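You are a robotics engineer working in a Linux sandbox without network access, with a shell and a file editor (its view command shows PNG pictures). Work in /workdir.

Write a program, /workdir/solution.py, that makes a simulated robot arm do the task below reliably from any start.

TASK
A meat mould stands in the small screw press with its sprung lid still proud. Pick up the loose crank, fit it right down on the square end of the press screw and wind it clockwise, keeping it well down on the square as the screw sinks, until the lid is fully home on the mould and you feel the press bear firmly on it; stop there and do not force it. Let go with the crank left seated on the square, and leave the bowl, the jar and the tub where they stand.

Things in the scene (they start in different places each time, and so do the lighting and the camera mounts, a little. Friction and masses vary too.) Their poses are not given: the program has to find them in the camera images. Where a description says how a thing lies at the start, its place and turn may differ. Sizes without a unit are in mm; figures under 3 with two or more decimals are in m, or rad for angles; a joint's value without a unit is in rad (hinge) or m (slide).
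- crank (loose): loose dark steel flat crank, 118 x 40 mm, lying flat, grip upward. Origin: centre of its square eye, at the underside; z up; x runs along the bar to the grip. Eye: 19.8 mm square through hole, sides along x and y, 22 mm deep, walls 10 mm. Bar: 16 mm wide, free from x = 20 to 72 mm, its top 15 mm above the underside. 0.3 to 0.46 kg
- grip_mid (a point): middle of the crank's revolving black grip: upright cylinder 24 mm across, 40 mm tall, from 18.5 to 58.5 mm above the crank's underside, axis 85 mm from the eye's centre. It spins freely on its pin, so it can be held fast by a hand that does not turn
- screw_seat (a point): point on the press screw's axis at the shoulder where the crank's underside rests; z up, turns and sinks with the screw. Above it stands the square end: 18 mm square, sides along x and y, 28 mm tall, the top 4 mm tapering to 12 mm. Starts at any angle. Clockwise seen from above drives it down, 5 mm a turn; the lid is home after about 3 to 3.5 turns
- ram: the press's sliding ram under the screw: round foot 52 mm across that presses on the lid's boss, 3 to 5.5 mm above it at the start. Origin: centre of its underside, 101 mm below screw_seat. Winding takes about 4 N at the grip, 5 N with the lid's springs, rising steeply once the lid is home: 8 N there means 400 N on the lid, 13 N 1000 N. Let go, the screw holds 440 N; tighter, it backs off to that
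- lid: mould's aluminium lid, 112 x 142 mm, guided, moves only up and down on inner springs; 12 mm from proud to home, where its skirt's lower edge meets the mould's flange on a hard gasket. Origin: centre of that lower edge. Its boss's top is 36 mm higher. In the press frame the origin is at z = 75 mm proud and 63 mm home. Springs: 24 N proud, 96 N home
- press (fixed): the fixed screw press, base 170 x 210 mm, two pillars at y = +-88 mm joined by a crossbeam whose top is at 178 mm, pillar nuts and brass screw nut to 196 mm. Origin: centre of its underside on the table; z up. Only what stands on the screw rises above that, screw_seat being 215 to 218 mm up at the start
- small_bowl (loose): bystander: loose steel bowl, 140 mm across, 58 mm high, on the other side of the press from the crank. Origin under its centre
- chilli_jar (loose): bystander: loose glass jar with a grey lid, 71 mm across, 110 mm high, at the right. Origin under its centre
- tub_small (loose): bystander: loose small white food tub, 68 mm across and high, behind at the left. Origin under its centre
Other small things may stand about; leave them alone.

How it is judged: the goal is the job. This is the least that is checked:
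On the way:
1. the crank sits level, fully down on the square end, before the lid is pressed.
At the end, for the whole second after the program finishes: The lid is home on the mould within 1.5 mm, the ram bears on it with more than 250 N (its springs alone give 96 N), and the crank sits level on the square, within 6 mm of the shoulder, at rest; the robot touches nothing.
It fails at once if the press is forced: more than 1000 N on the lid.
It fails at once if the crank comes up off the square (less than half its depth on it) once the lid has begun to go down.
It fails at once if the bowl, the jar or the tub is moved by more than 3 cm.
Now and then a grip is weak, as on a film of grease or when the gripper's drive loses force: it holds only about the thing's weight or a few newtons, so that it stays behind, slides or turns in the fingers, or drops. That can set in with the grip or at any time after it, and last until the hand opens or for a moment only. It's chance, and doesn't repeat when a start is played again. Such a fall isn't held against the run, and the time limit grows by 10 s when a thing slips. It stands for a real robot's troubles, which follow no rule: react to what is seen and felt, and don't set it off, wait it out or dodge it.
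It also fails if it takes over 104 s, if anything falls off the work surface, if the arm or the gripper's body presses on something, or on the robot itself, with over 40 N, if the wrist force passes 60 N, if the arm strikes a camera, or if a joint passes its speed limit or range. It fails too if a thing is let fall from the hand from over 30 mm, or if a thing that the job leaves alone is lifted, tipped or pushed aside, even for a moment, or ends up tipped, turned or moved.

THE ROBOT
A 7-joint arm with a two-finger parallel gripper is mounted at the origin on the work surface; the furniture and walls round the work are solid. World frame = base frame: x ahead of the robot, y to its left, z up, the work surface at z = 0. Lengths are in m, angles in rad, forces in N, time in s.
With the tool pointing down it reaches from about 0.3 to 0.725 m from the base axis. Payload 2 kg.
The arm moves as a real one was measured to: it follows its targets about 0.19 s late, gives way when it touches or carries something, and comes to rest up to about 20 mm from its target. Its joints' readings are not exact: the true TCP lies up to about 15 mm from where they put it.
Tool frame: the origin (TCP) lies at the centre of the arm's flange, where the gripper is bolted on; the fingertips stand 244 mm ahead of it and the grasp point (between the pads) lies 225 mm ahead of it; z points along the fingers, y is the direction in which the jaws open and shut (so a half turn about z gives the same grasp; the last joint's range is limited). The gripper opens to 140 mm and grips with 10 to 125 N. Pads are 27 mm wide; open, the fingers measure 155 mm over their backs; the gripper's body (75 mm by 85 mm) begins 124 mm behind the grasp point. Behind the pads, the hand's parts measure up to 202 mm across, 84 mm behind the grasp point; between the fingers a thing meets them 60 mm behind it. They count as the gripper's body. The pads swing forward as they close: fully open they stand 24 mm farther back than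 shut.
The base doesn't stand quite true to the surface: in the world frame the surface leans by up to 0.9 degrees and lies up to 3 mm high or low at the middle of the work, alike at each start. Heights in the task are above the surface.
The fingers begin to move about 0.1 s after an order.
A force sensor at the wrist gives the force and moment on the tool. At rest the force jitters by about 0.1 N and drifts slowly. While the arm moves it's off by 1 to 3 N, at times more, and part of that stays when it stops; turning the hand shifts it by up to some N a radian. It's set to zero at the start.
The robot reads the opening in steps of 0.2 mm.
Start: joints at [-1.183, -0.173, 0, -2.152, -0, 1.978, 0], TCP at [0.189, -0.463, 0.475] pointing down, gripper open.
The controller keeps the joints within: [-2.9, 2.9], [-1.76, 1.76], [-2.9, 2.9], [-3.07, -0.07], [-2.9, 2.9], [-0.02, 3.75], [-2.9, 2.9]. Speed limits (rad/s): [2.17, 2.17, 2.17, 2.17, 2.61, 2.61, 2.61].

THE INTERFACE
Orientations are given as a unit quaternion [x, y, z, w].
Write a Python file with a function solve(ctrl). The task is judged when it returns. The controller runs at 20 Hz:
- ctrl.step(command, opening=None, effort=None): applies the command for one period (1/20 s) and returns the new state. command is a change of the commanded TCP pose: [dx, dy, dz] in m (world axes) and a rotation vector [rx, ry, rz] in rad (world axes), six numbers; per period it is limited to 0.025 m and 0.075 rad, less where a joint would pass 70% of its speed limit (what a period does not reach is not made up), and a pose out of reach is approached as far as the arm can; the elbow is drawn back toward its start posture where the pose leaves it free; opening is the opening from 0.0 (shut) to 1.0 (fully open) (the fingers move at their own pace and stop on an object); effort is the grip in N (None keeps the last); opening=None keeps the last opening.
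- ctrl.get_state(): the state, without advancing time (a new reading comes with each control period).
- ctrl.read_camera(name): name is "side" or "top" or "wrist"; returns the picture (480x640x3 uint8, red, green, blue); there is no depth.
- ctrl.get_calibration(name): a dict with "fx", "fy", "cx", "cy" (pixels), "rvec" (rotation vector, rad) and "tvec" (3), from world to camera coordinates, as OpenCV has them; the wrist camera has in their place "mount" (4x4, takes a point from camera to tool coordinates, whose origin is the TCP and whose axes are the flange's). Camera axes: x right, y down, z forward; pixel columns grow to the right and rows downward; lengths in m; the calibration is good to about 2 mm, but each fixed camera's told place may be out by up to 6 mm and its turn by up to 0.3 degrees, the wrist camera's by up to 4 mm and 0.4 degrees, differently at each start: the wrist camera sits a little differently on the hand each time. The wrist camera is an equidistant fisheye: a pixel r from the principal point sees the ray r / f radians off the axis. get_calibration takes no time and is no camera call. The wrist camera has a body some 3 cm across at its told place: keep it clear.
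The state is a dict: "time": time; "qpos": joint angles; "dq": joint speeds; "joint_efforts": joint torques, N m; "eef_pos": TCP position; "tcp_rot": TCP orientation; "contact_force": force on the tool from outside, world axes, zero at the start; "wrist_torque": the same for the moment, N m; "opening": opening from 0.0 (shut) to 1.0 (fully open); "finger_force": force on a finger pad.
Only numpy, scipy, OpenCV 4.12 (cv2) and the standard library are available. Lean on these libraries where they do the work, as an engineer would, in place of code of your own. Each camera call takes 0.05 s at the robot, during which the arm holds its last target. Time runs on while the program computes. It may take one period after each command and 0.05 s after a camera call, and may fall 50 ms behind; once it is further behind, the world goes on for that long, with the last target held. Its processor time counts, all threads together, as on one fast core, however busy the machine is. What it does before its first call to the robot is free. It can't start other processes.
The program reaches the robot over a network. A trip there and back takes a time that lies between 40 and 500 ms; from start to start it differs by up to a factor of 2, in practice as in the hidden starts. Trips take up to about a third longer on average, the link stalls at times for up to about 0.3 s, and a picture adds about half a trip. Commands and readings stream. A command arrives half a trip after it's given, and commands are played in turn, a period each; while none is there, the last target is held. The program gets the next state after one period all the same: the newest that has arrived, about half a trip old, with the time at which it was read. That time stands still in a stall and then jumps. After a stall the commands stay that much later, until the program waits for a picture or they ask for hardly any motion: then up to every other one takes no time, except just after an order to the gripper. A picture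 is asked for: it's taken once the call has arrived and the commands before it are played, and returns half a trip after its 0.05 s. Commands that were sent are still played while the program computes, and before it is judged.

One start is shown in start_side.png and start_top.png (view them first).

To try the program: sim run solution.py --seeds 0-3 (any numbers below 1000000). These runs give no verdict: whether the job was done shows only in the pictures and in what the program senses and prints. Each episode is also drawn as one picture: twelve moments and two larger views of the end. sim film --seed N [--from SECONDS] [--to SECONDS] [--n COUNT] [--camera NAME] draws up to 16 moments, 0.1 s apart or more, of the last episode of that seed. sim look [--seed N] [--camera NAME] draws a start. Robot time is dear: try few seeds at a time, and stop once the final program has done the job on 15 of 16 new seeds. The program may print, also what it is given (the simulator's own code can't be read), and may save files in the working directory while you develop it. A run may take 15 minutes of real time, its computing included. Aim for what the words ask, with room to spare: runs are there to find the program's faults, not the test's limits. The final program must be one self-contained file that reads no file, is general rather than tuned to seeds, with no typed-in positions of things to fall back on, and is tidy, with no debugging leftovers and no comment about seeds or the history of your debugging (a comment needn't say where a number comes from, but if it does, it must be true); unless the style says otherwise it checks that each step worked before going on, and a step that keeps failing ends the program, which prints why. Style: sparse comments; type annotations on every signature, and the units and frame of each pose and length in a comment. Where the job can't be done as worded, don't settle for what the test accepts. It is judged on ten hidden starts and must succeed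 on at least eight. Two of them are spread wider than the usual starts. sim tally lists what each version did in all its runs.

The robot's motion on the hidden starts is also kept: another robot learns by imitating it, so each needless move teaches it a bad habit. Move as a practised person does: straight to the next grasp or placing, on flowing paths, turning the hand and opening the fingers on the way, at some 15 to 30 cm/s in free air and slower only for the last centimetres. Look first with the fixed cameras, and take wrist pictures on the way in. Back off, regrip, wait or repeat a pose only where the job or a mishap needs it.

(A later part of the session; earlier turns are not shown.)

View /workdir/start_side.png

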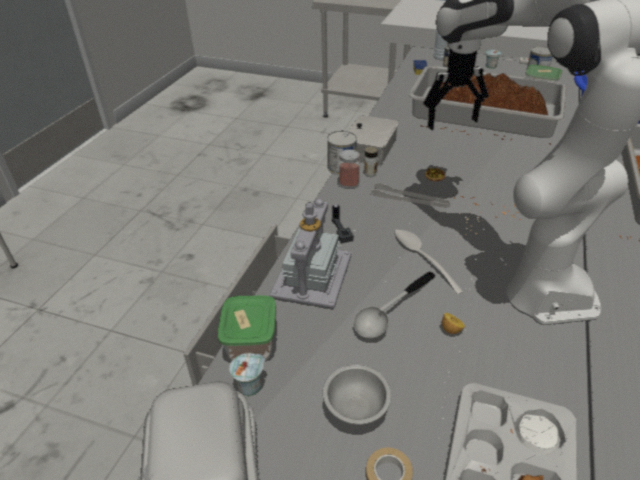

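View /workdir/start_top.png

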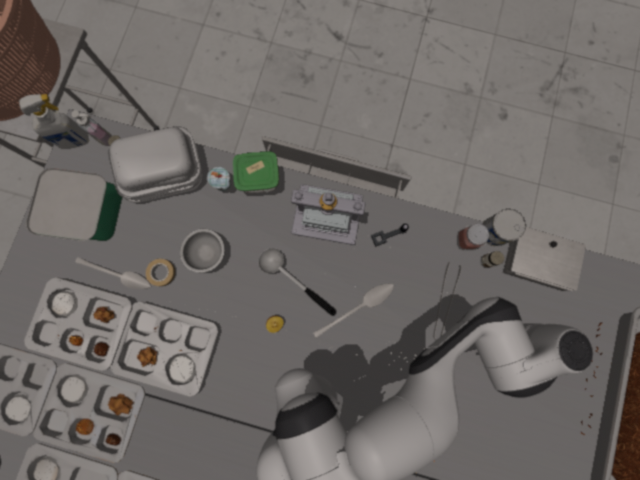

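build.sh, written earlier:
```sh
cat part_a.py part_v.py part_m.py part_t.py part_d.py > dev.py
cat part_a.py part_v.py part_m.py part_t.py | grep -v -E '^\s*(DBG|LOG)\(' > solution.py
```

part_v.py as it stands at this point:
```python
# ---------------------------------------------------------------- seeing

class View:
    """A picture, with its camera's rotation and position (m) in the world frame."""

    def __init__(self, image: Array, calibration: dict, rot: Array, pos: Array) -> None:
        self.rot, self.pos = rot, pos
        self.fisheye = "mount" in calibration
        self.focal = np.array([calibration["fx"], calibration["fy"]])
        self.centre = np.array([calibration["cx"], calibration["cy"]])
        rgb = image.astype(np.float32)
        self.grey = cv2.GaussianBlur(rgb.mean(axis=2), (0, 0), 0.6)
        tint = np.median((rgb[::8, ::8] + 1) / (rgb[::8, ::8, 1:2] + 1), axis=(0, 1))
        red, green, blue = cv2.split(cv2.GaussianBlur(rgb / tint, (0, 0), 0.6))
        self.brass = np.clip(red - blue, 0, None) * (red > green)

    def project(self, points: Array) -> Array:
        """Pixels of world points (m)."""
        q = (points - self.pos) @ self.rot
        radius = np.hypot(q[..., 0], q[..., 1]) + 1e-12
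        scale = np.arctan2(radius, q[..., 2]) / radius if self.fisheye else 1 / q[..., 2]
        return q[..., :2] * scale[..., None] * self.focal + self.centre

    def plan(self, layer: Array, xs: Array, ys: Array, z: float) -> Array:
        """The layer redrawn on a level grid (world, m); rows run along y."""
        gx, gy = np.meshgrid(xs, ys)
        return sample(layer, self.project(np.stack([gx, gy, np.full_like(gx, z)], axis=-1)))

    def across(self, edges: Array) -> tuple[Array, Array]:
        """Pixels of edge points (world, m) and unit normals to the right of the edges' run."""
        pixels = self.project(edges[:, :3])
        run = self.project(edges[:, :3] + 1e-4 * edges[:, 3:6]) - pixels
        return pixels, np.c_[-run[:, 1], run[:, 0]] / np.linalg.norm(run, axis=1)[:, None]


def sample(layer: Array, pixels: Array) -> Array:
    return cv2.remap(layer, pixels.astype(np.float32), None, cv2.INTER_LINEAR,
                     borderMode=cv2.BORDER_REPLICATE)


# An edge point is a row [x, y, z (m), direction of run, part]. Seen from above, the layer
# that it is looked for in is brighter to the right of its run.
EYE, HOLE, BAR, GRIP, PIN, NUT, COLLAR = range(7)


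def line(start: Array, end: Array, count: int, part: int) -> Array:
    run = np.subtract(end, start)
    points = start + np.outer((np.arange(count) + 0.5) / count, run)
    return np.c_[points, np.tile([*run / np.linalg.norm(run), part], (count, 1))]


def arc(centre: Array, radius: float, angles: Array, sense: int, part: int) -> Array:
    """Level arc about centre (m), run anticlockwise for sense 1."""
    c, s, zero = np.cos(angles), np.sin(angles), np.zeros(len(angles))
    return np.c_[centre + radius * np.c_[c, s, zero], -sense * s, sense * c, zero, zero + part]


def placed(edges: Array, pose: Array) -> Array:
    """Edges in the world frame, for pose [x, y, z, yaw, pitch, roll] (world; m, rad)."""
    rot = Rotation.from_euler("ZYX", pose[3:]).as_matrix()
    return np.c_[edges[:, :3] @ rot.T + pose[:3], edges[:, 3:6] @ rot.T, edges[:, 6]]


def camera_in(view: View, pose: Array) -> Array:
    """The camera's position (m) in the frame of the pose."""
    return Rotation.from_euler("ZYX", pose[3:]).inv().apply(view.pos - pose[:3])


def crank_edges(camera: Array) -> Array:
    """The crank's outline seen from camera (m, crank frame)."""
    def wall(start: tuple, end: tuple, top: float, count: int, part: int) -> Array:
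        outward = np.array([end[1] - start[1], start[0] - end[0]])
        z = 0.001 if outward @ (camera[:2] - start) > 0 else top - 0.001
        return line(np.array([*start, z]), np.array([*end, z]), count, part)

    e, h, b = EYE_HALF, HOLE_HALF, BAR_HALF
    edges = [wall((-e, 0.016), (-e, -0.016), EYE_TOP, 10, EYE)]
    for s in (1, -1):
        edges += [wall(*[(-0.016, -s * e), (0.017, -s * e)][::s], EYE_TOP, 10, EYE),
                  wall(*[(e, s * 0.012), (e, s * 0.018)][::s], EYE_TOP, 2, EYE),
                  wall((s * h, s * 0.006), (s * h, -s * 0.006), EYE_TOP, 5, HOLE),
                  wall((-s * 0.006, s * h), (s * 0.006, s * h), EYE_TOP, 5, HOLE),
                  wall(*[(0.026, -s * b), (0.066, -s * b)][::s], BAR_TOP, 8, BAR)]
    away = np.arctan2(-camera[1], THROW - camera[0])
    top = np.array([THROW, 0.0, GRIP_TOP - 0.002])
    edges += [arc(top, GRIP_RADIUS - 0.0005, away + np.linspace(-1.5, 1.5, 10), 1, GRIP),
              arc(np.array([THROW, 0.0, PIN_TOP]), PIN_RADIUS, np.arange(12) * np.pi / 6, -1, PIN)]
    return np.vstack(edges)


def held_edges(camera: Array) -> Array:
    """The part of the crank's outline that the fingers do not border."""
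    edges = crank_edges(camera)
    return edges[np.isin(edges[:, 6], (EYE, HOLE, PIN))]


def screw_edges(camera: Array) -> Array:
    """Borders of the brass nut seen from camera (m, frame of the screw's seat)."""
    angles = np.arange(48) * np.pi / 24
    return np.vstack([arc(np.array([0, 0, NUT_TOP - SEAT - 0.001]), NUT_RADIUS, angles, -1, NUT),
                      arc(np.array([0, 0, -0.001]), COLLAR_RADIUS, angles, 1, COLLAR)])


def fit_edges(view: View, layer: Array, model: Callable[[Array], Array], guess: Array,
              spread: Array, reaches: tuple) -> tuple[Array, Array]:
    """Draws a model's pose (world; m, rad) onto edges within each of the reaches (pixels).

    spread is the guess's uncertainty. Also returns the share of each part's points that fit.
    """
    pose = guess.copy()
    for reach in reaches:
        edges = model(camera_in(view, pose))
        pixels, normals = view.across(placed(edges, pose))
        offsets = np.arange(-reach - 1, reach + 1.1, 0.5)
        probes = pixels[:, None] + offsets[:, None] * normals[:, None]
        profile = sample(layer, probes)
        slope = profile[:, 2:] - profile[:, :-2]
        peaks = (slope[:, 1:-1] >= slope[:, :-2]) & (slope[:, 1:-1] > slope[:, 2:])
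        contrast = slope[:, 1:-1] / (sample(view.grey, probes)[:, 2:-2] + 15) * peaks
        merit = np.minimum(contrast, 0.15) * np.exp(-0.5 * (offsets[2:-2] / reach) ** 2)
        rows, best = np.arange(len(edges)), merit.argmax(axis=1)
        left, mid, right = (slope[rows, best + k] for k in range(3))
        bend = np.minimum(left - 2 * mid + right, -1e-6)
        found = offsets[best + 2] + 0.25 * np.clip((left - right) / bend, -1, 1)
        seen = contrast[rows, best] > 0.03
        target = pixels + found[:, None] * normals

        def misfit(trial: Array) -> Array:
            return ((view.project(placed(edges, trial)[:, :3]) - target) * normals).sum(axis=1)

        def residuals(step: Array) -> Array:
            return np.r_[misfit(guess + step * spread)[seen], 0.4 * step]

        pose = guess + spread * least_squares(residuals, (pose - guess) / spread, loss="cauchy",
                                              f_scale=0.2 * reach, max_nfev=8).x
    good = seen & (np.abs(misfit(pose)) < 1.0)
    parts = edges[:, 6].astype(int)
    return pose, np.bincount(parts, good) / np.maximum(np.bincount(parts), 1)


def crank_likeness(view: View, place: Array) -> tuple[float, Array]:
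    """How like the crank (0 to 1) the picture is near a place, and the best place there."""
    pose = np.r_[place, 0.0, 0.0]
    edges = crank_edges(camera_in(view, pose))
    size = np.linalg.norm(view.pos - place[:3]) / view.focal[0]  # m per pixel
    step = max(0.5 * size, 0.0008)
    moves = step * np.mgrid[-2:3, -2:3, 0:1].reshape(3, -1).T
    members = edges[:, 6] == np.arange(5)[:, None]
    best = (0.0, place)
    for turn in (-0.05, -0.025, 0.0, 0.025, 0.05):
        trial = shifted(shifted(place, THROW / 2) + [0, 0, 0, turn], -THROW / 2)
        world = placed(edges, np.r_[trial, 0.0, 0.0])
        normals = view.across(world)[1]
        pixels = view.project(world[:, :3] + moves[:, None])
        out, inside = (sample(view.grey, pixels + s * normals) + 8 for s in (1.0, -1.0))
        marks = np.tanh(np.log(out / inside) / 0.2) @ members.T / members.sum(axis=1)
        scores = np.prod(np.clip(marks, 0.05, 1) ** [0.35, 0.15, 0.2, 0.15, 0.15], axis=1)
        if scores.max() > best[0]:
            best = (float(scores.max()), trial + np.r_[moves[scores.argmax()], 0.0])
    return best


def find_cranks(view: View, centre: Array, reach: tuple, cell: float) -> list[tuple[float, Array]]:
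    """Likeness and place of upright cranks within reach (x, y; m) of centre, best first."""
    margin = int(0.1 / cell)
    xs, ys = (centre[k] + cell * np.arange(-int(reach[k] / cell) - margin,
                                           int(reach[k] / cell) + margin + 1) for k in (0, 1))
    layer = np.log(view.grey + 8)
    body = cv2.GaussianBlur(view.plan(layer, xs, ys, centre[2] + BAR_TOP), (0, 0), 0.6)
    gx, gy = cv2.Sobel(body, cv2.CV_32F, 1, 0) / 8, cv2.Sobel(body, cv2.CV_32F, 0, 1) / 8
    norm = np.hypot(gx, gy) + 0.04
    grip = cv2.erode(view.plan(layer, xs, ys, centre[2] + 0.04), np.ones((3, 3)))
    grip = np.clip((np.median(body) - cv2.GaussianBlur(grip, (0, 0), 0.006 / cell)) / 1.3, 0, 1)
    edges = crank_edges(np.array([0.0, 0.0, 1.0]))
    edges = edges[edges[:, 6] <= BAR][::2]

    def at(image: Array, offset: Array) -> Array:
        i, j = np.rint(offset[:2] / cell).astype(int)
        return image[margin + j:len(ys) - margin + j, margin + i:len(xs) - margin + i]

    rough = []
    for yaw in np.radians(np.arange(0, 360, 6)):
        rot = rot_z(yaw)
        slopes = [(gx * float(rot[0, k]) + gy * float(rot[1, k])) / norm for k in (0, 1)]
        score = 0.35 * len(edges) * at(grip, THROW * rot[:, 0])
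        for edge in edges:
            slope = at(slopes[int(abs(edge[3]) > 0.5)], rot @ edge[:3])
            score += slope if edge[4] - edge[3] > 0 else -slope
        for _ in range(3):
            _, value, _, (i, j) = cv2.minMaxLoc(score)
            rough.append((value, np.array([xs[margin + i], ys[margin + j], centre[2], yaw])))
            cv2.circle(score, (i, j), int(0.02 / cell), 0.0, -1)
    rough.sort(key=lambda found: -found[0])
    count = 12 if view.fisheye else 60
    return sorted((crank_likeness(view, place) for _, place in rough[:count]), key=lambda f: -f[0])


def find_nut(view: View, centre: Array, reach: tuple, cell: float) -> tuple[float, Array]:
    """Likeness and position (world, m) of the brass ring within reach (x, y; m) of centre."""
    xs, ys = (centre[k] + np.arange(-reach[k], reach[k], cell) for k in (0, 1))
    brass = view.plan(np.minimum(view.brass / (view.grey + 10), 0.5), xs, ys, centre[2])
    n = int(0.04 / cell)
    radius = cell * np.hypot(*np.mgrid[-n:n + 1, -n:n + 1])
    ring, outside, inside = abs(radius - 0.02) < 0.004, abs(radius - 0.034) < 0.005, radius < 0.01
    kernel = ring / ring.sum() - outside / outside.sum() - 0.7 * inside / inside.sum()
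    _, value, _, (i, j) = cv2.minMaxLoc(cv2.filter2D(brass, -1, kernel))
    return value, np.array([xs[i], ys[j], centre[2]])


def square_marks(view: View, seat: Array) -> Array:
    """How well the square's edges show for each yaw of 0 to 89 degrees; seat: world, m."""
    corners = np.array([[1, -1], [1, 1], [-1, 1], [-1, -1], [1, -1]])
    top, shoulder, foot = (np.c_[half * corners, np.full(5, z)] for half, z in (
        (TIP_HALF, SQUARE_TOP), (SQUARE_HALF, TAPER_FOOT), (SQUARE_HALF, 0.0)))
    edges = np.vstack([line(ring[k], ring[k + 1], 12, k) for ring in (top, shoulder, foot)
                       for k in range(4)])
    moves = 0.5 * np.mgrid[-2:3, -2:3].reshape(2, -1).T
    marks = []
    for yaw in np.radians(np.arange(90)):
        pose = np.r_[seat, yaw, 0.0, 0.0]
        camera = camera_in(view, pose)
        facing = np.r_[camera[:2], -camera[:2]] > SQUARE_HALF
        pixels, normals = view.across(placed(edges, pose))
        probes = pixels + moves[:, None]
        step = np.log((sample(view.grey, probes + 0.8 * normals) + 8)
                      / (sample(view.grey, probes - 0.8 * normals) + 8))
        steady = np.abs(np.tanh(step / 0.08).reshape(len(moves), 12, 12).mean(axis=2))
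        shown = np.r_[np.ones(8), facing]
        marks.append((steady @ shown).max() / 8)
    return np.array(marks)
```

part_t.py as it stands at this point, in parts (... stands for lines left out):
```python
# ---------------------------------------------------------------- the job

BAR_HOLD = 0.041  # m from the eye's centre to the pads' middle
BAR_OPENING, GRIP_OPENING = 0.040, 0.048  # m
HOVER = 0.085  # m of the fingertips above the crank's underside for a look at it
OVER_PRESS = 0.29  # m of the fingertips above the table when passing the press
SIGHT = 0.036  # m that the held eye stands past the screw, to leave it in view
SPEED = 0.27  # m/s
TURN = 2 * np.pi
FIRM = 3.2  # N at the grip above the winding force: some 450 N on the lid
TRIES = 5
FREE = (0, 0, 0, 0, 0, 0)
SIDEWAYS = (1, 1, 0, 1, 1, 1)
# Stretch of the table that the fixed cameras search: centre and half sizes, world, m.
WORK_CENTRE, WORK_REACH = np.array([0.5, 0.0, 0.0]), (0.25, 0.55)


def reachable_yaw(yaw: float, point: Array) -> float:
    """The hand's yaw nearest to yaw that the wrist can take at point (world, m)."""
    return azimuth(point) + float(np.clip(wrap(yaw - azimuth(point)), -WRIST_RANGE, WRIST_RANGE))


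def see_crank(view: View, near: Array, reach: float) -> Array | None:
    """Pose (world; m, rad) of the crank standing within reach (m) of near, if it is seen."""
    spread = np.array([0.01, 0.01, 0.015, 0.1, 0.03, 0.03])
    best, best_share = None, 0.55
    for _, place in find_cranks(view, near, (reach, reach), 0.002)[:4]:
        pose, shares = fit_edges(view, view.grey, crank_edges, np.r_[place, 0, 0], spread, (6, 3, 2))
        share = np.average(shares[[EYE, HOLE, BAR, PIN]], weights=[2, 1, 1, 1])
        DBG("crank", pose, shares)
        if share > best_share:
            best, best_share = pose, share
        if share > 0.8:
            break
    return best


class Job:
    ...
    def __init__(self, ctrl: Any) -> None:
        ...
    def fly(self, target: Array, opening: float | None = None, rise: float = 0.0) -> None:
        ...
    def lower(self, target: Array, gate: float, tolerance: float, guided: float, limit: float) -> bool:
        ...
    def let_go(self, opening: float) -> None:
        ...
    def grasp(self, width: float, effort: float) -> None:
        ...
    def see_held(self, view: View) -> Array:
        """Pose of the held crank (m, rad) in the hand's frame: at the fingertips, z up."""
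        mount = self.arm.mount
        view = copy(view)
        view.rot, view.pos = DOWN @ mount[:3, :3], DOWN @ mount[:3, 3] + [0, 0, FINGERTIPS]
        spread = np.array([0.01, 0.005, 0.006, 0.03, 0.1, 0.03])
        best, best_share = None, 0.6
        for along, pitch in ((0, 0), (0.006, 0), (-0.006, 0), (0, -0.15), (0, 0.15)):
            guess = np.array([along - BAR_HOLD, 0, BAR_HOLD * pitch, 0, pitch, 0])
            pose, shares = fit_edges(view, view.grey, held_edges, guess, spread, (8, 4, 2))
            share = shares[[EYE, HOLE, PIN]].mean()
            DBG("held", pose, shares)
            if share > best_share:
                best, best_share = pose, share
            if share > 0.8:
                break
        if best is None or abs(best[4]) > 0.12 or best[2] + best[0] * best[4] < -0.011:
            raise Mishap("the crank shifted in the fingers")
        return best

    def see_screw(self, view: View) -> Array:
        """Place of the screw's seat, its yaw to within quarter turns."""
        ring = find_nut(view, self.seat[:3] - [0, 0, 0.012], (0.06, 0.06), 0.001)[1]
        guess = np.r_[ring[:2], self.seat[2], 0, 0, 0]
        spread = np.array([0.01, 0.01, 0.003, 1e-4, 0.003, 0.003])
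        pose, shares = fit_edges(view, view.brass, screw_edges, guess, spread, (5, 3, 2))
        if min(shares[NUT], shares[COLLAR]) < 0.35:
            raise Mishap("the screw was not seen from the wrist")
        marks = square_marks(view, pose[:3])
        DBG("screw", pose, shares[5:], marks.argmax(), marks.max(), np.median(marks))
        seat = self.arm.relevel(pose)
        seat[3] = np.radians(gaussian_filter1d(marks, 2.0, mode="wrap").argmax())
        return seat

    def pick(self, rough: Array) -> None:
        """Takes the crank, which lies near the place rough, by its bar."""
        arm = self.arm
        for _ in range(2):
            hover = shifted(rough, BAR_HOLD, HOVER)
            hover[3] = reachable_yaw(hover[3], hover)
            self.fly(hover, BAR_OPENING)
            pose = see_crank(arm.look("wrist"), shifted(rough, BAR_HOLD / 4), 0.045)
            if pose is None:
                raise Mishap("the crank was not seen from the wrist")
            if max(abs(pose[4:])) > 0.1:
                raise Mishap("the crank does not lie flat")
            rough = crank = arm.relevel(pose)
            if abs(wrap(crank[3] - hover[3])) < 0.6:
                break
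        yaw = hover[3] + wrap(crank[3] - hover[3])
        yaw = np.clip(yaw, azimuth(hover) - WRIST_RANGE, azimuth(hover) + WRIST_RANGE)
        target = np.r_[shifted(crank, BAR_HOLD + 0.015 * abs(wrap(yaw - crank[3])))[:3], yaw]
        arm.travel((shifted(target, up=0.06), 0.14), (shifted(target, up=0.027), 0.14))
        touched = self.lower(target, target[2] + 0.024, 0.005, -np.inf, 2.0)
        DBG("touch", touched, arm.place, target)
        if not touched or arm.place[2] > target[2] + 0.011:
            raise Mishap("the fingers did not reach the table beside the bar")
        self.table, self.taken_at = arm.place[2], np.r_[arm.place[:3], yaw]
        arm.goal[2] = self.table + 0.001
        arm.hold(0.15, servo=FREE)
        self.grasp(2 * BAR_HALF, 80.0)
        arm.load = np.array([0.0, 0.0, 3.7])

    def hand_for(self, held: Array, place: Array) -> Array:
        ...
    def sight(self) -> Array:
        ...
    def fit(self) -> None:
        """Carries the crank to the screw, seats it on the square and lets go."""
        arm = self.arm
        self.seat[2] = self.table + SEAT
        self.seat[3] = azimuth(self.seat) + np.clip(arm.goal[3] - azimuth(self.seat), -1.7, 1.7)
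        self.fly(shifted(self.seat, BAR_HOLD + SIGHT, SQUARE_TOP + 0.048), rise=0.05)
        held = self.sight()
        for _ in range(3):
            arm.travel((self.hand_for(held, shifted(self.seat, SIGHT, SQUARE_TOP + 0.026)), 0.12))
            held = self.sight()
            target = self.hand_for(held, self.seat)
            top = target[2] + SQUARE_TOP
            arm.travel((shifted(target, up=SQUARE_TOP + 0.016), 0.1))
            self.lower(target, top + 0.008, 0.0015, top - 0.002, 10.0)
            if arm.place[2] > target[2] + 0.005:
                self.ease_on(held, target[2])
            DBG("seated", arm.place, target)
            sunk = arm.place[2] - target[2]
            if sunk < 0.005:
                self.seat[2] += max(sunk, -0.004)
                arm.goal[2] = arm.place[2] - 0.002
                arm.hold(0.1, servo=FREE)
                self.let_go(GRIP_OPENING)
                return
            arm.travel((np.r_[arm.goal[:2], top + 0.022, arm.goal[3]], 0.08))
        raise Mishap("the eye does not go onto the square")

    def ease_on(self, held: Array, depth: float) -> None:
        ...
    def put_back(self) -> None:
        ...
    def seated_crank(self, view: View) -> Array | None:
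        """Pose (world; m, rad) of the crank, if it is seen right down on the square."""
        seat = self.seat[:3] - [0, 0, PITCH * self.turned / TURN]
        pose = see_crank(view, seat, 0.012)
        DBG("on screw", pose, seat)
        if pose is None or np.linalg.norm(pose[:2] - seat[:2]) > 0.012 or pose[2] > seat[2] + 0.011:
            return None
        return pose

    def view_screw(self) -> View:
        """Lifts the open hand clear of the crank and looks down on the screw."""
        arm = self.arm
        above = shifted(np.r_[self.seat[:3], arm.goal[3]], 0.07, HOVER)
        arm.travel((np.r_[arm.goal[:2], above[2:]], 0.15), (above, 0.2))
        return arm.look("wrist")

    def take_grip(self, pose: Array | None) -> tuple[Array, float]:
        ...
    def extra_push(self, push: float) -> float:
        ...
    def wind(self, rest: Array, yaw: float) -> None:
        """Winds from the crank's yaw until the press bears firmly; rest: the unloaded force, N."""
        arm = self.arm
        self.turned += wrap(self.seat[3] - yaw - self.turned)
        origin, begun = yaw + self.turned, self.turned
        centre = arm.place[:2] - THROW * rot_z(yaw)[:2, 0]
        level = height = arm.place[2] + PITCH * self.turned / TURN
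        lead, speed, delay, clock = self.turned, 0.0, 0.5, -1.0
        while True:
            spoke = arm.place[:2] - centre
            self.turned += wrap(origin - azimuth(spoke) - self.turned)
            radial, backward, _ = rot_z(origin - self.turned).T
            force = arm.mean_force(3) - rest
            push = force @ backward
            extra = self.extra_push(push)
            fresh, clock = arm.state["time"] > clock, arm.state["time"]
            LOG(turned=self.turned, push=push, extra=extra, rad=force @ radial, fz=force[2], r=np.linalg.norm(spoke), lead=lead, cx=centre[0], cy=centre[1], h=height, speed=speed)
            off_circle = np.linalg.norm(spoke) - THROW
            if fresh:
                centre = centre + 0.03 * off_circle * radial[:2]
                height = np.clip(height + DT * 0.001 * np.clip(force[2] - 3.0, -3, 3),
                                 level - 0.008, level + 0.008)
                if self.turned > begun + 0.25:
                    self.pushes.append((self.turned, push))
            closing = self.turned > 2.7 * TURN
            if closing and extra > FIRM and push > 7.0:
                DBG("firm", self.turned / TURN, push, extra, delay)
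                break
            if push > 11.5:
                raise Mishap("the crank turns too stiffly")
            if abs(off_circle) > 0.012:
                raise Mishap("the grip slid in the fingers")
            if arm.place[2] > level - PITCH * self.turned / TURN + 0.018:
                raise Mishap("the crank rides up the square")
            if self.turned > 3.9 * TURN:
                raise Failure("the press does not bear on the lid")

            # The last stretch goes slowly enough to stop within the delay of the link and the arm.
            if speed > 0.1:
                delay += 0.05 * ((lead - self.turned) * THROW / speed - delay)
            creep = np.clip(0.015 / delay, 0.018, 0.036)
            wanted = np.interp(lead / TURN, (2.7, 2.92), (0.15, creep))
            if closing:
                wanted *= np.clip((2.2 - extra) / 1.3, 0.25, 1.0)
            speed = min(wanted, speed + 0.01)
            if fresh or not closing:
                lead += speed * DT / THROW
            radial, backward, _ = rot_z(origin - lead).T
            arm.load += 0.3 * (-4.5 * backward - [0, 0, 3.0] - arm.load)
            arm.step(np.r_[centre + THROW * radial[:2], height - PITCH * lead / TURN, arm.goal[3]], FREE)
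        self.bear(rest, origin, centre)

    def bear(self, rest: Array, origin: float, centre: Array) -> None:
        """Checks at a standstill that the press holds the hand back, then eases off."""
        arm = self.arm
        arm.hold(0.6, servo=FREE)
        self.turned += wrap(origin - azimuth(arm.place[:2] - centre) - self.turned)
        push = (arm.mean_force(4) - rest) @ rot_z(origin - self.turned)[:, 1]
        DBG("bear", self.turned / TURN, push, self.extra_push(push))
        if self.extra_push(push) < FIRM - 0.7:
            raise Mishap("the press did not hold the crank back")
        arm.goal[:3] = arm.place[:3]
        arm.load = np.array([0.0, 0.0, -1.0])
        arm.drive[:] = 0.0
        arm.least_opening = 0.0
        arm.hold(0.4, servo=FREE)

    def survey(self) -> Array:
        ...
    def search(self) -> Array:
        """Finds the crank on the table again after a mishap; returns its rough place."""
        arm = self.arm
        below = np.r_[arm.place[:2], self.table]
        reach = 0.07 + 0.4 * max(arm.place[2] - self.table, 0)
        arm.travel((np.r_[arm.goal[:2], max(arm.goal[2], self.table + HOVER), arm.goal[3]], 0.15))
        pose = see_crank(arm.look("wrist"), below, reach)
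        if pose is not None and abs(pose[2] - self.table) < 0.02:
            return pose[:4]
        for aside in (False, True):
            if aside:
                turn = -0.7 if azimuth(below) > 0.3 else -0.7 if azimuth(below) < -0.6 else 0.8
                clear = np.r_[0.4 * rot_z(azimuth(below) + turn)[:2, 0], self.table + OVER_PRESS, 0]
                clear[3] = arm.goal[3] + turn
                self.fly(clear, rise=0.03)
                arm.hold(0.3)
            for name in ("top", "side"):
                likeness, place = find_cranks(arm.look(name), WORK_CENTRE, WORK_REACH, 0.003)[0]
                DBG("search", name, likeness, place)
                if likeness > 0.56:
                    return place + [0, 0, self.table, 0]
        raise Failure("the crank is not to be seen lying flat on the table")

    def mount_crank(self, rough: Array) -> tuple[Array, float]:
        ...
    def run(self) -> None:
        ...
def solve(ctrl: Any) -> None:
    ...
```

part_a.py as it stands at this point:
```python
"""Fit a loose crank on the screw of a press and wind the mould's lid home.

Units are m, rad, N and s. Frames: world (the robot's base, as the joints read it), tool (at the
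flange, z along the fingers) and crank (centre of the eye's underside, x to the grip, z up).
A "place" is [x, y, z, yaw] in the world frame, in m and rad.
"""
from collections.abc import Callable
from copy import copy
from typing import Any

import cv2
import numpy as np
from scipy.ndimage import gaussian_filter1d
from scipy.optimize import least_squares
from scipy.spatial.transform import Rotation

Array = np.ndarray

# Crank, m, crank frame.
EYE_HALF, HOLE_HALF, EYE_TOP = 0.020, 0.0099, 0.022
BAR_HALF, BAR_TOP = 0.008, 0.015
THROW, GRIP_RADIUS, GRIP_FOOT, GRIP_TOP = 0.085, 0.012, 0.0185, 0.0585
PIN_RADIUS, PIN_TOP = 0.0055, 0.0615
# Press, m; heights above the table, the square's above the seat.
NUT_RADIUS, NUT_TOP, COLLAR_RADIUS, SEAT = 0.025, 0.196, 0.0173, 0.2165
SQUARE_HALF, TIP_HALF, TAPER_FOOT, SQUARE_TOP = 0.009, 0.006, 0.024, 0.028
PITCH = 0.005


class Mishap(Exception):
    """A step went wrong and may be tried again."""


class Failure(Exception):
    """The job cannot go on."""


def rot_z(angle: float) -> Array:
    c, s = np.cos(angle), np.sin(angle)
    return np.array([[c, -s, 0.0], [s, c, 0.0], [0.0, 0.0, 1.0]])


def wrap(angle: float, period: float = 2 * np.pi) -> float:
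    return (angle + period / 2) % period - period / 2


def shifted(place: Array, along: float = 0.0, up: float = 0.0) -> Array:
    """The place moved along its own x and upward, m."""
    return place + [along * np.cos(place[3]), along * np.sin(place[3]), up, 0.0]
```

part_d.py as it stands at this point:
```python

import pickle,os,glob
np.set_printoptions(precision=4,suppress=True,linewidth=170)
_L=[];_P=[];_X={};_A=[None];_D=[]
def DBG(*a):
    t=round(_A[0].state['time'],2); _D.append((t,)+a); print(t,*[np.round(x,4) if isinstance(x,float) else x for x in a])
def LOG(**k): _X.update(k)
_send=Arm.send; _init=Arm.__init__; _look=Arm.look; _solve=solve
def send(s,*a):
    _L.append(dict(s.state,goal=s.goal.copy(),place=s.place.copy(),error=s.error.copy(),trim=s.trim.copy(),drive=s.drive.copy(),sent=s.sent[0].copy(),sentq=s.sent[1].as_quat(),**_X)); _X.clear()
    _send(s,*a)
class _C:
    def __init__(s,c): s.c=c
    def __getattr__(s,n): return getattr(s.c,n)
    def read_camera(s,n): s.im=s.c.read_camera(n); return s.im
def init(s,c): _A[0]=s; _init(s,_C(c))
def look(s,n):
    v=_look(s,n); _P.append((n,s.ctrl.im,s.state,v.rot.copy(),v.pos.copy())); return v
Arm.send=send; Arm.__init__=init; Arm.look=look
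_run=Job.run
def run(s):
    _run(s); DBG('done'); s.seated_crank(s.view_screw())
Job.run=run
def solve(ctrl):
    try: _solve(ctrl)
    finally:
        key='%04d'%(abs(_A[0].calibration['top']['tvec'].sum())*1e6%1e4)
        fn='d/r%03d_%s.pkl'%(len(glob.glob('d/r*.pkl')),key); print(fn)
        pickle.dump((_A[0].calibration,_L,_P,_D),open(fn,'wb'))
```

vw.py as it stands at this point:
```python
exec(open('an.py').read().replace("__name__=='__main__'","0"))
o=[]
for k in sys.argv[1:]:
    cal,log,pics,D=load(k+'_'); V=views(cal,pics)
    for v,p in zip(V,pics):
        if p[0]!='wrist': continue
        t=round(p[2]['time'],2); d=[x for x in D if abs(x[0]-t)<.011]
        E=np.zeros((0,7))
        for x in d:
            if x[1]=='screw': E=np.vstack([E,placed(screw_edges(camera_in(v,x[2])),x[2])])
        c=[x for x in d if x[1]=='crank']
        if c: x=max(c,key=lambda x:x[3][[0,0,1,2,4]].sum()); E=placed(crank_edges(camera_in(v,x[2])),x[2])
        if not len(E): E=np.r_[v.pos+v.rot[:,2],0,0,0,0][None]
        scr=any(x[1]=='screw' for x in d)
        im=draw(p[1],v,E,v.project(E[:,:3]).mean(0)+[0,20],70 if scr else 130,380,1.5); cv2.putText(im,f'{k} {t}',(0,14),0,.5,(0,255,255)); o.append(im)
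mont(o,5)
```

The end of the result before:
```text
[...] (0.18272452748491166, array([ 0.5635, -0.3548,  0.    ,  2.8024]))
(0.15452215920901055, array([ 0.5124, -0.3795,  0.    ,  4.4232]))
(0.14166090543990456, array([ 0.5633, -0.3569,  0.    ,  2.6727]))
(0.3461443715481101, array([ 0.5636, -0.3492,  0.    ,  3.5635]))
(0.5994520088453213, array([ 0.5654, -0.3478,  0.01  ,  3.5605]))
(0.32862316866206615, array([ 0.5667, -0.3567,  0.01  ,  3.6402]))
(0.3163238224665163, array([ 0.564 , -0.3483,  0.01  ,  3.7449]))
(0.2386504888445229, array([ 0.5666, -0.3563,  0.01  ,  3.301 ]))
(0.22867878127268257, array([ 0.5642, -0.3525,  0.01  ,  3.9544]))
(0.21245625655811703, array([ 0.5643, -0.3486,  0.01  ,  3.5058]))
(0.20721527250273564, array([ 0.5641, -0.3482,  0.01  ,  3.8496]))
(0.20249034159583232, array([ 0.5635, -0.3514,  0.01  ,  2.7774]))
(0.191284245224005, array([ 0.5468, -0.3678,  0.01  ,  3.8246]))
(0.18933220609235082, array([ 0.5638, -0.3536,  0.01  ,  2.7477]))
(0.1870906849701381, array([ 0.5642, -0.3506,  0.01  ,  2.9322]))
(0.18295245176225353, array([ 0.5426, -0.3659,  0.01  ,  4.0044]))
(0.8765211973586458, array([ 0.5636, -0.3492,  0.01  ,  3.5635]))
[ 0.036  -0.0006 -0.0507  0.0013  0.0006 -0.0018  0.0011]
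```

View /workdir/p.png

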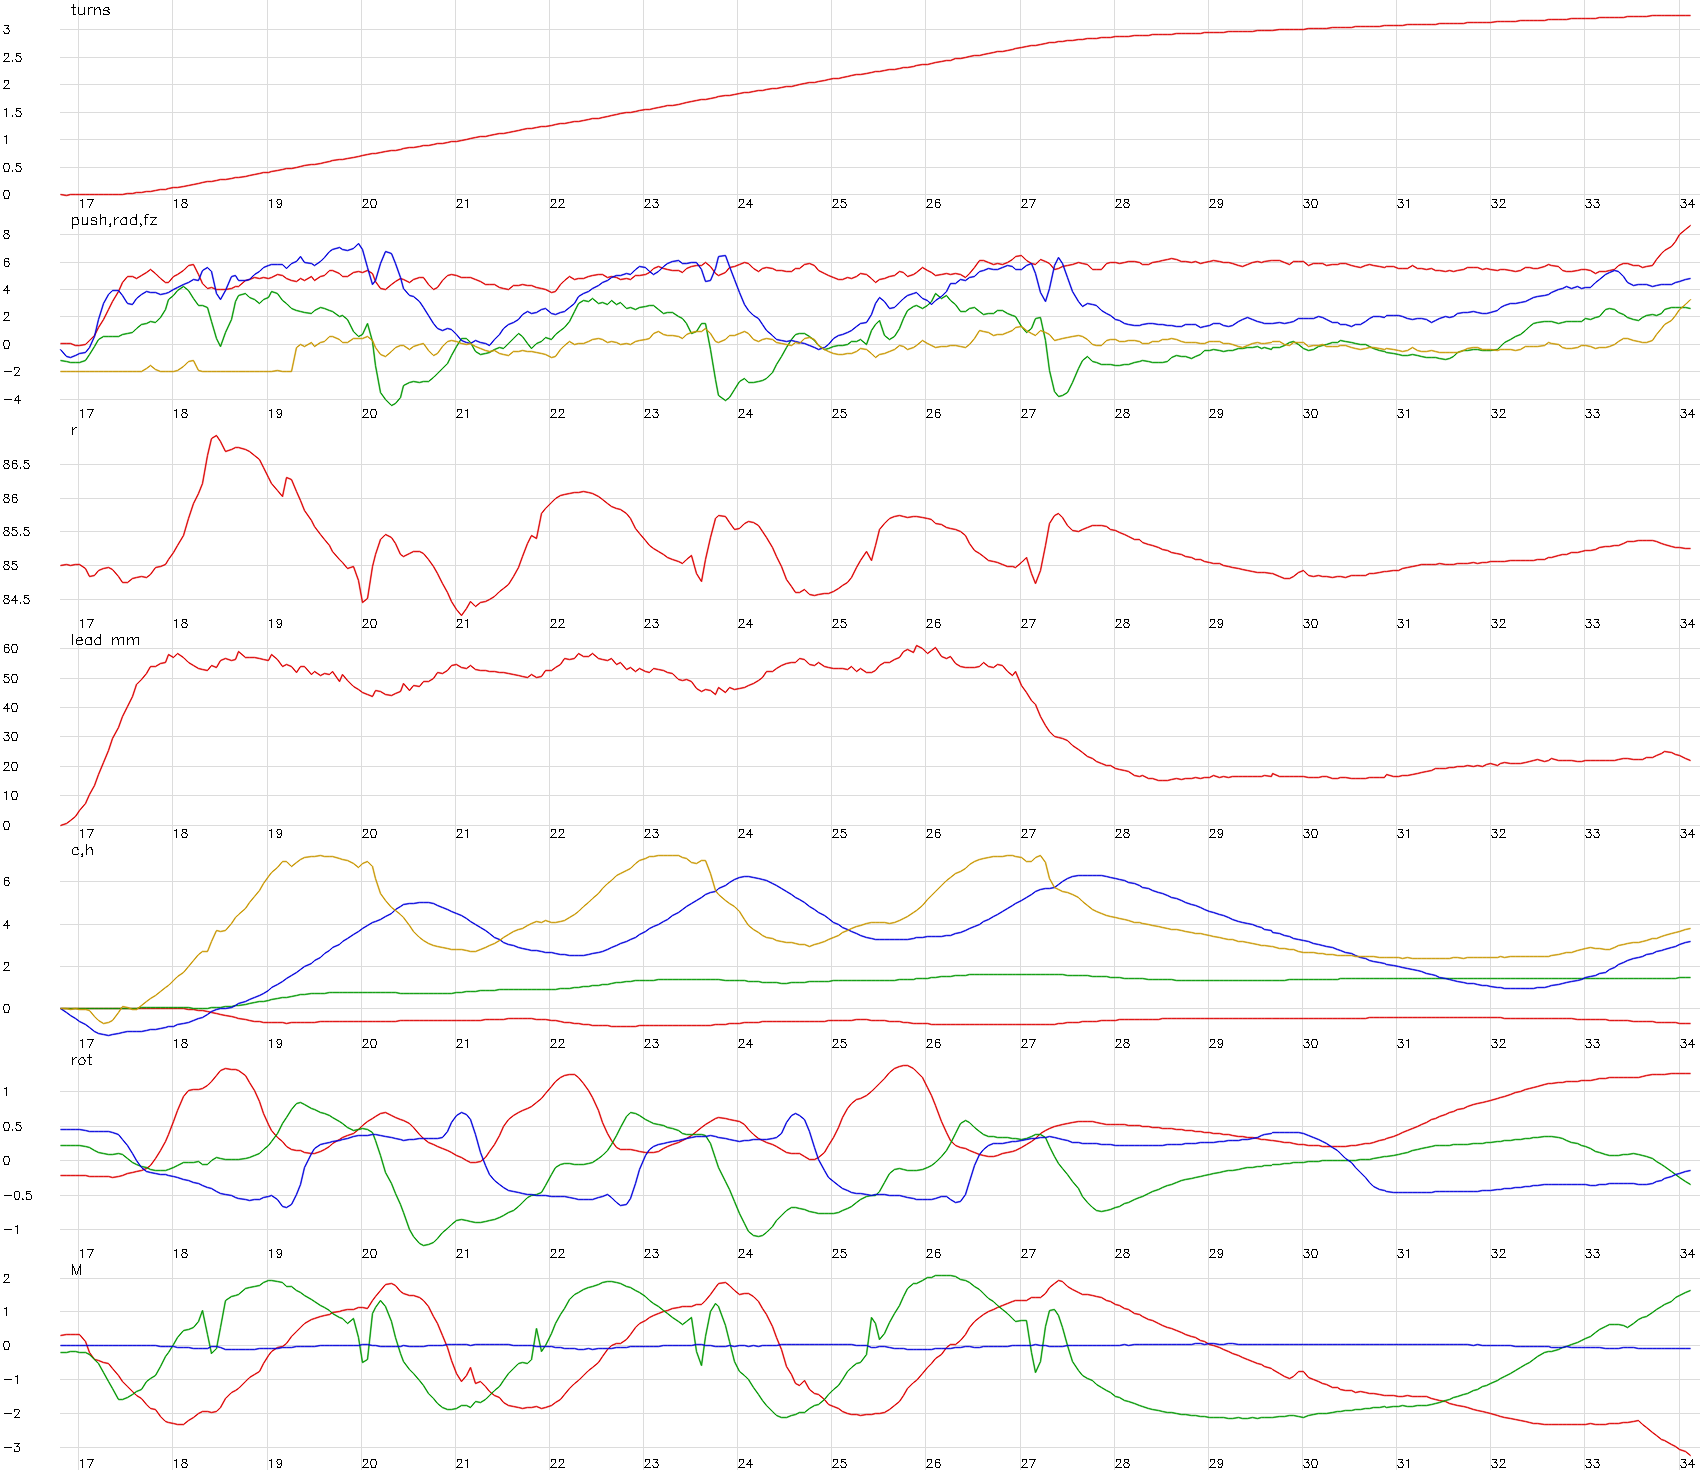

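```bash
cd /workdir; python3 - <<'E'
def sub(fn,*pairs):
    s=open(fn).read()
    for a,b in pairs:
        assert s.count(a)==1,(fn,a,s.count(a)); s=s.replace(a,b)
    open(fn,'w').write(s)
open('ed.py','w').write('''def sub(fn,*pairs):
    s=open(fn).read()
    for a,b in pairs:
        assert s.count(a)==1,(fn,a,s.count(a)); s=s.replace(a,b)
    open(fn,'w').write(s)
def between(fn,a,b,new):
    s=open(fn).read(); i=s.index(a); j=s.index(b,i); open(fn,'w').write(s[:i]+new+s[j:])
''')
from ed import between
sub('part_v.py',
('''def find_cranks(view: View, centre: Array, reach: tuple, cell: float) -> list[tuple[float, Array]]:
    """Likeness and place of upright cranks within reach (x, y; m) of centre, best first."""''',
'''def find_cranks(view: View, centre: Array, reach: tuple, cell: float,
                yaws: Array = ALL_YAWS) -> list[tuple[float, Array]]:
    """Likeness and place of upright cranks within reach (x, y; m) of centre, best first."""'''),
("for yaw in np.radians(np.arange(0, 360, 6)):","for yaw in yaws:"),
("count = 12 if view.fisheye else 60","count = min(len(yaws) // 2, 12) if view.fisheye else 60"),
("EYE, HOLE, BAR, GRIP, PIN, NUT, COLLAR = range(7)\n","EYE, HOLE, BAR, GRIP, PIN, NUT, COLLAR = range(7)\nALL_YAWS = np.radians(np.arange(0, 360, 6))\n"),
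('''def crank_edges(camera: Array) -> Array:
    """The crank's outline seen from camera (m, crank frame)."""''','''def crank_edges(camera: Array, parts: tuple = (EYE, HOLE, BAR, GRIP, PIN)) -> Array:
    """Parts of the crank's outline seen from camera (m, crank frame)."""'''),
("    return np.vstack(edges)\n","    outline = np.vstack(edges)\n    return outline[np.isin(outline[:, 6], parts)]\n"),
('''    edges = crank_edges(np.array([0.0, 0.0, 1.0]))
    edges = edges[edges[:, 6] <= BAR][::2]''','''    edges = crank_edges(np.array([0.0, 0.0, 1.0]), (EYE, HOLE, BAR))[::2]'''),
)
between('part_v.py','def held_edges','def screw_edges','')
between('part_t.py','def see_crank','class Job','''def see_crank(view: View, near: Array, reach: float, parts: tuple) -> Array | None:
    """Pose (world; m, rad) of a crank seen within reach (m) of the place near, by these parts."""
    spread = np.array([0.01, 0.01, 0.015, 0.1, 0.02, 0.02])
    model = partial(crank_edges, parts=parts)
    best, best_share = None, 0.6
    for yaws in (near[3] + np.linspace(-0.3, 0.3, 9), ALL_YAWS):
        found = []
        for up in (-0.012, 0.0, 0.012):
            found += find_cranks(view, shifted(near, up=up), (reach, reach), 0.002, yaws)
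        for _, place in sorted(found, key=lambda f: -f[0])[:3]:
            pose, shares = fit_edges(view, view.grey, model, np.r_[place, 0, 0], spread, (5, 3, 2))
            share = shares[[EYE, *parts]].mean()
            DBG("crank", pose, shares)
            if share > best_share:
                best, best_share = pose, share
            if share > 0.75:
                return best
    return best


''')
sub('part_t.py',
("HOVER = 0.085  # m of the fingertips above the crank's underside for a look at it","HOVER = 0.135  # m of the fingertips above the table for a look at the crank"),
("BAR_OPENING, GRIP_OPENING = 0.040, 0.048  # m","BAR_OPENING, GRIP_OPENING, LOOK_OPENING = 0.040, 0.048, 0.075  # m"),
("FIRM = 3.2  # N at the grip above the winding force: some 450 N on the lid","FIRM = 2.7  # N at the grip above the winding force: some 370 N on the lid\nHOLD_DOWN = 4.5  # N on the grip"),
("held_edges, guess","partial(crank_edges, parts=parts), guess"),
("        best, best_share = None, 0.6\n        for along","        parts, best, best_share = (EYE, HOLE, PIN), None, 0.6\n        for along"),
("shares[[EYE, HOLE, PIN]].mean()","shares[list(parts)].mean()"),
("self.fly(hover, BAR_OPENING)","self.fly(hover, LOOK_OPENING)"),
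('see_crank(arm.look("wrist"), shifted(rough, BAR_HOLD / 4), 0.045)','see_crank(arm.look("wrist"), rough, 0.045, (EYE, HOLE, BAR, PIN))'),
("arm.travel((shifted(target, up=0.06), 0.14), (shifted(target, up=0.027), 0.14))","arm.travel((shifted(target, up=0.08), 0.18), (shifted(target, up=0.027), 0.15),\n                   opening=BAR_OPENING)"),
('''        seat = self.seat[:3] - [0, 0, PITCH * self.turned / TURN]
        pose = see_crank(view, seat, 0.012)''','''        seat = self.seat - [0, 0, PITCH * self.turned / TURN, self.turned]
        pose = see_crank(view, seat, 0.012, (EYE, BAR, PIN))'''),
("arm.goal[3]], 0.07, HOVER)","arm.goal[3]], 0.07, GRIP_TOP + 0.027)"),
('''below = np.r_[arm.place[:2], self.table]''','''below = np.r_[arm.place[:2], self.table, arm.goal[3]]'''),
('''arm.look("wrist"), below, reach)''','''arm.look("wrist"), below, reach, (EYE, HOLE, BAR, PIN))'''),
("np.clip(force[2] - 3.0, -3, 3)","np.clip(force[2] - HOLD_DOWN, -2, 2)"),
("[0, 0, 3.0] - arm.load","[0, 0, HOLD_DOWN] - arm.load"),
("np.clip((2.2 - extra) / 1.3, 0.25, 1.0)","np.clip((2.0 - extra) / 1.2, 0.2, 1.0)"),
("< FIRM - 0.7:","< FIRM - 0.3:"),
("BAR_HOLD + SIGHT, SQUARE_TOP + 0.048)","BAR_HOLD + SIGHT + 0.01, SQUARE_TOP + 0.048)"),
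("spread = np.array([0.01, 0.01, 0.003, 1e-4, 0.003, 0.003])","spread = np.array([0.01, 0.01, 0.004, 1e-4, 0.01, 0.01])"),
("        seat = self.arm.relevel(pose)\n","        pose[4:] *= 0.5 if shares[NUT] > 0.85 else 0.0\n        seat = self.arm.relevel(pose)\n"),
('DBG("screw", pose, shares[5:],','DBG("screw", pose.copy(), shares[5:], self.arm.misread.copy(),'),
)
sub('part_a.py',("from typing import","from functools import partial\nfrom typing import"))
sub('part_d.py',("_run(s); DBG('done'); s.seated_crank(s.view_screw())","""_run(s); DBG('done'); a=s.arm
    c=[np.r_[s.seat[:2]+rot_z(a.goal[3])[:2,:2]@[.07,y],s.seat[2]+.06,a.goal[3]] for y in (.2,-.2)]
    c=min(c,key=lambda p:abs(np.hypot(*p[:2])-.5)); c[3]+=0
    a.travel((c,.25),opening=.14); a.look('wrist'); DBG('final',s.seat.copy(),s.turned)"""))
sub('vw.py',("        if not len(E)","""        for x in d:
            if x[1]=='final': o.append(draw(p[1],v,np.zeros((1,7)),v.project(x[2][:3]),70,380,1.6))
        if any(x[1]=='final' for x in d): continue
        if not len(E)"""),("x[3][[0,0,1,2,4]].sum()","x[3][[0,0,1,2,4]].sum()"))
E
sh build.sh; sim run dev.py --seeds 5,11,20,23
```

```text
seed 5: ran (41.54 s, 1.48 s of it while the program computed)
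  peaks (forces smoothed over 0.04 s; joint_speed as a share of its limit): {'wrist_N': 11.89, 'joint_speed': 0.4}
  printed:
    0.0 survey [0.562 0.038 0.2   0.   ] 0.9437 [0.5017 0.309  0.     2.8274]
    5.62 crank [0.5208 0.3074 0.0047 2.8391 0.0552 0.0033] [0.8824 0.8    1.     0.     1.    ]
    8.63 touch True [0.4634 0.326  0.0055 2.8379] [0.4624 0.3269 0.0019 2.8391]
    9.28 grasp 0.0114 81.0015
    11.95 held [-0.0423  0.0001 -0.0056 -0.001  -0.0384 -0.0031] [1. 1. 0. 0. 1.]
    11.95 screw [ 0.5613  0.0387  0.2184 -0.      0.0336  0.0191] [1.     0.8958] [0.0457 0.0312 0.    ] 83 0.9001 0.6333
    13.36 held [-0.0423  0.     -0.0057 -0.0034 -0.0406 -0.0065] [1. 1. 0. 0. 1.]
    13.36 screw [0.5658 0.0361 0.2201 0.     0.0026 0.0128] [0.8542 0.9167] [0.0327 0.0169 0.    ] 82 0.8836 0.6114
    18.17 seated [0.5746 0.0761 0.2248 1.4254] [0.5727 0.0762 0.2246 1.4171]
    20.32 crank [ 0.5676  0.0335  0.2217  1.4533  0.0468 -0.0107] [1.     0.     0.9375 0.     1.    ]
    20.32 on screw [ 0.5676  0.0335  0.2217  1.4533  0.0468 -0.0107] [0.5662 0.0342 0.2207 1.4137]
    20.88 grasp 0.021 58.9855
    35.12 firm 3.0546 8.2213 2.7349 0.41
    35.73 bear 3.0664 10.0029 4.5346
    The press bears firmly after 3.07 turns.
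    37.53 done
    40.08 final [0.5662 0.0342 0.2207 1.4137] 19.2665
    d/r005_8973.pkl
seed 11: ran (47.89 s, 1.48 s of it while the program computed)
  peaks (forces smoothed over 0.04 s; joint_speed as a share of its limit): {'wrist_N': 12.61, 'joint_speed': 0.4}
  printed:
    0.0 survey [0.516 0.    0.2   0.   ] 0.802 [0.5739 0.3031 0.     2.3586]
    6.17 crank [ 0.597   0.3006  0.006   2.3598  0.041  -0.0065] [0.9706 0.95   1.     0.     1.    ]
    9.18 touch True [0.5549 0.3389 0.0068 2.3512] [0.5554 0.3385 0.0038 2.3598]
    9.88 grasp 0.0114 81.3021
    12.69 held [-0.0409  0.0008 -0.005  -0.0029 -0.0306  0.0026] [0.9706 1.     0.     0.     1.    ]
    12.69 screw [ 0.522   0.0078  0.2193 -0.      0.0311  0.0103] [1.     0.9375] [0.0383 0.016  0.    ] 16 0.9031 0.469
    14.07 held [-0.0409  0.0007 -0.0048 -0.0036 -0.0313  0.0002] [1. 1. 0. 0. 1.]
    14.07 screw [ 0.5304  0.0038  0.2193 -0.      0.0007  0.0077] [1.     0.8958] [0.0305 0.0016 0.    ] 17 0.9102 0.4252
    17.7 seated [0.5203 0.0421 0.2254 1.8594] [0.5197 0.0423 0.2232 1.8537]
    19.72 crank [ 0.5299  0.0021  0.2234  1.8699  0.0879 -0.0237] [0.9412 0.     1.     0.     1.    ]
    19.72 on screw [ 0.5299  0.0021  0.2234  1.8699  0.0879 -0.0237] [0.5305 0.0027 0.2219 1.85  ]
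    21.06 grasp 0.021 58.9112
    41.56 firm 3.4131 8.9776 2.7825 0.4644
    42.16 bear 3.4195 10.1623 3.9575
    The press bears firmly after 3.42 turns.
    43.84 done
    46.45 final [0.5305 0.0027 0.2219 1.85  ] 21.4851
    d/r007_0219.pkl
seed 20: ran (52.75 s, 2.19 s of it while the program computed)
  peaks (forces smoothed over 0.04 s; joint_speed as a share of its limit): {'wrist_N': 15.5, 'joint_speed': 0.36}
  printed:
    0.0 survey [ 0.532 -0.008  0.2    0.   ] 0.6196 [0.386  0.3003 0.     4.5029]
    6.07 crank [ 0.3964  0.2996  0.0048  4.5165 -0.0146  0.0223] [0.7647 0.5    1.     0.     1.    ]
    9.19 touch True [ 0.3814  0.2669  0.0042 -1.7672] [ 0.3813  0.2664  0.0054 -1.7667]
    9.89 grasp 0.0114 81.2094
    13.25 held [-0.0411 -0.0013 -0.0008 -0.0036 -0.0039 -0.016 ] [0.9706 0.95   0.     0.     1.    ]
    13.25 screw [ 0.5401 -0.0029  0.2268  0.     -0.0137 -0.0128] [1.     0.8958] [0.0261 0.0052 0.    ] 76 0.6266 0.3449
    14.62 held [-0.0411 -0.0011 -0.0003 -0.0036 -0.007  -0.0106] [1.     1.     0.     0.     0.8333]
    14.62 screw [ 0.5384 -0.0032  0.2276  0.     -0.0292  0.0203] [0.875  0.9375] [0.0312 0.0131 0.    ] 76 0.5916 0.2761
    18.51 seated [ 0.5273 -0.0457  0.2267 -1.8168] [ 0.5253 -0.0465  0.2266 -1.8115]
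    20.54 crank [ 0.5358 -0.0041  0.2284 -1.8062  0.0922 -0.0209] [1. 0. 1. 0. 1.]
    20.54 on screw [ 0.5358 -0.0041  0.2284 -1.8062  0.0922 -0.0209] [ 0.534  -0.0063  0.2267 -1.8151]
    21.16 grasp 0.021 59.0248
    46.7 firm 3.5125 8.3898 2.9336 0.5955
    47.31 bear 3.5168 9.1253 3.6691
    The press bears firmly after 3.52 turns.
    49.01 done
    51.32 final [ 0.534  -0.0063  0.2267 -1.8151] 22.097
    d/r006_6584.pkl
seed 23: ran (44.22 s, 1.37 s of it while the program computed)
  peaks (forces smoothed over 0.04 s; joint_speed as a share of its limit): {'wrist_N': 12.89, 'joint_speed': 0.38}
  printed:
    0.0 survey [0.56  0.014 0.2   0.   ] 0.8026 [ 0.5634 -0.3334  0.      1.1519]
    3.94 crank [ 0.564  -0.3437  0.0173  1.132   0.0009 -0.0138] [0.7941 0.75   1.     0.     1.    ]
    6.92 touch True [ 0.5768 -0.3042  0.0115  1.1269] [ 0.577  -0.3042  0.0172  1.132 ]
    7.78 grasp 0.0114 80.9163
    11.41 held [-0.0435 -0.0001  0.0024 -0.0067 -0.0759  0.0075] [0.5882 0.5    0.     0.     0.25  ]
    11.41 held [-0.0354 -0.0002  0.0014 -0.0016 -0.0035  0.0015] [1. 1. 0. 0. 1.]
    11.41 screw [ 0.5626  0.01    0.2273  0.     -0.003  -0.0156] [1.     0.9583] [0.0004 0.0138 0.    ] 80 0.8466 0.4667
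    12.7 held [-0.0415 -0.0003  0.0033  0.0088 -0.138   0.0064] [0.5    0.6    0.     0.     0.5833]
    12.7 held [-0.0353 -0.0003  0.0016  0.0013 -0.0077  0.0036] [1.     1.     0.     0.     0.8333]
    12.7 screw [ 0.5622  0.0129  0.2271  0.     -0.0016 -0.0301] [1.     0.9167] [0.0084 0.0141 0.    ] 80 0.9729 0.4621
    16.81 seated [0.5702 0.0517 0.2256 1.3973] [0.5678 0.0522 0.2242 1.395 ]
    19.06 crank [0.5625 0.0164 0.2286 1.3764 0.1048 0.0024] [0.9412 0.     1.     0.     1.    ]
    19.06 on screw [0.5625 0.0164 0.2286 1.3764 0.1048 0.0024] [0.562  0.0174 0.2274 1.3963]
    19.57 grasp 0.0207 59.0152
    37.83 firm 3.3288 8.2346 2.8056 0.4169
    38.42 bear 3.3325 8.9307 3.5083
    The press bears firmly after 3.33 turns.
    40.08 done
    42.77 final [0.562  0.0174 0.2274 1.3963] 20.9388
    d/r004_8074.pkl
seed 5 drawn, picture: /workdir/pics/film_10_5.png
seed 11 drawn, picture: /workdir/pics/film_10_11.png
seed 20 drawn, picture: /workdir/pics/film_10_20.png
seed 23 drawn, picture: /workdir/pics/film_10_23.png
4 run
```

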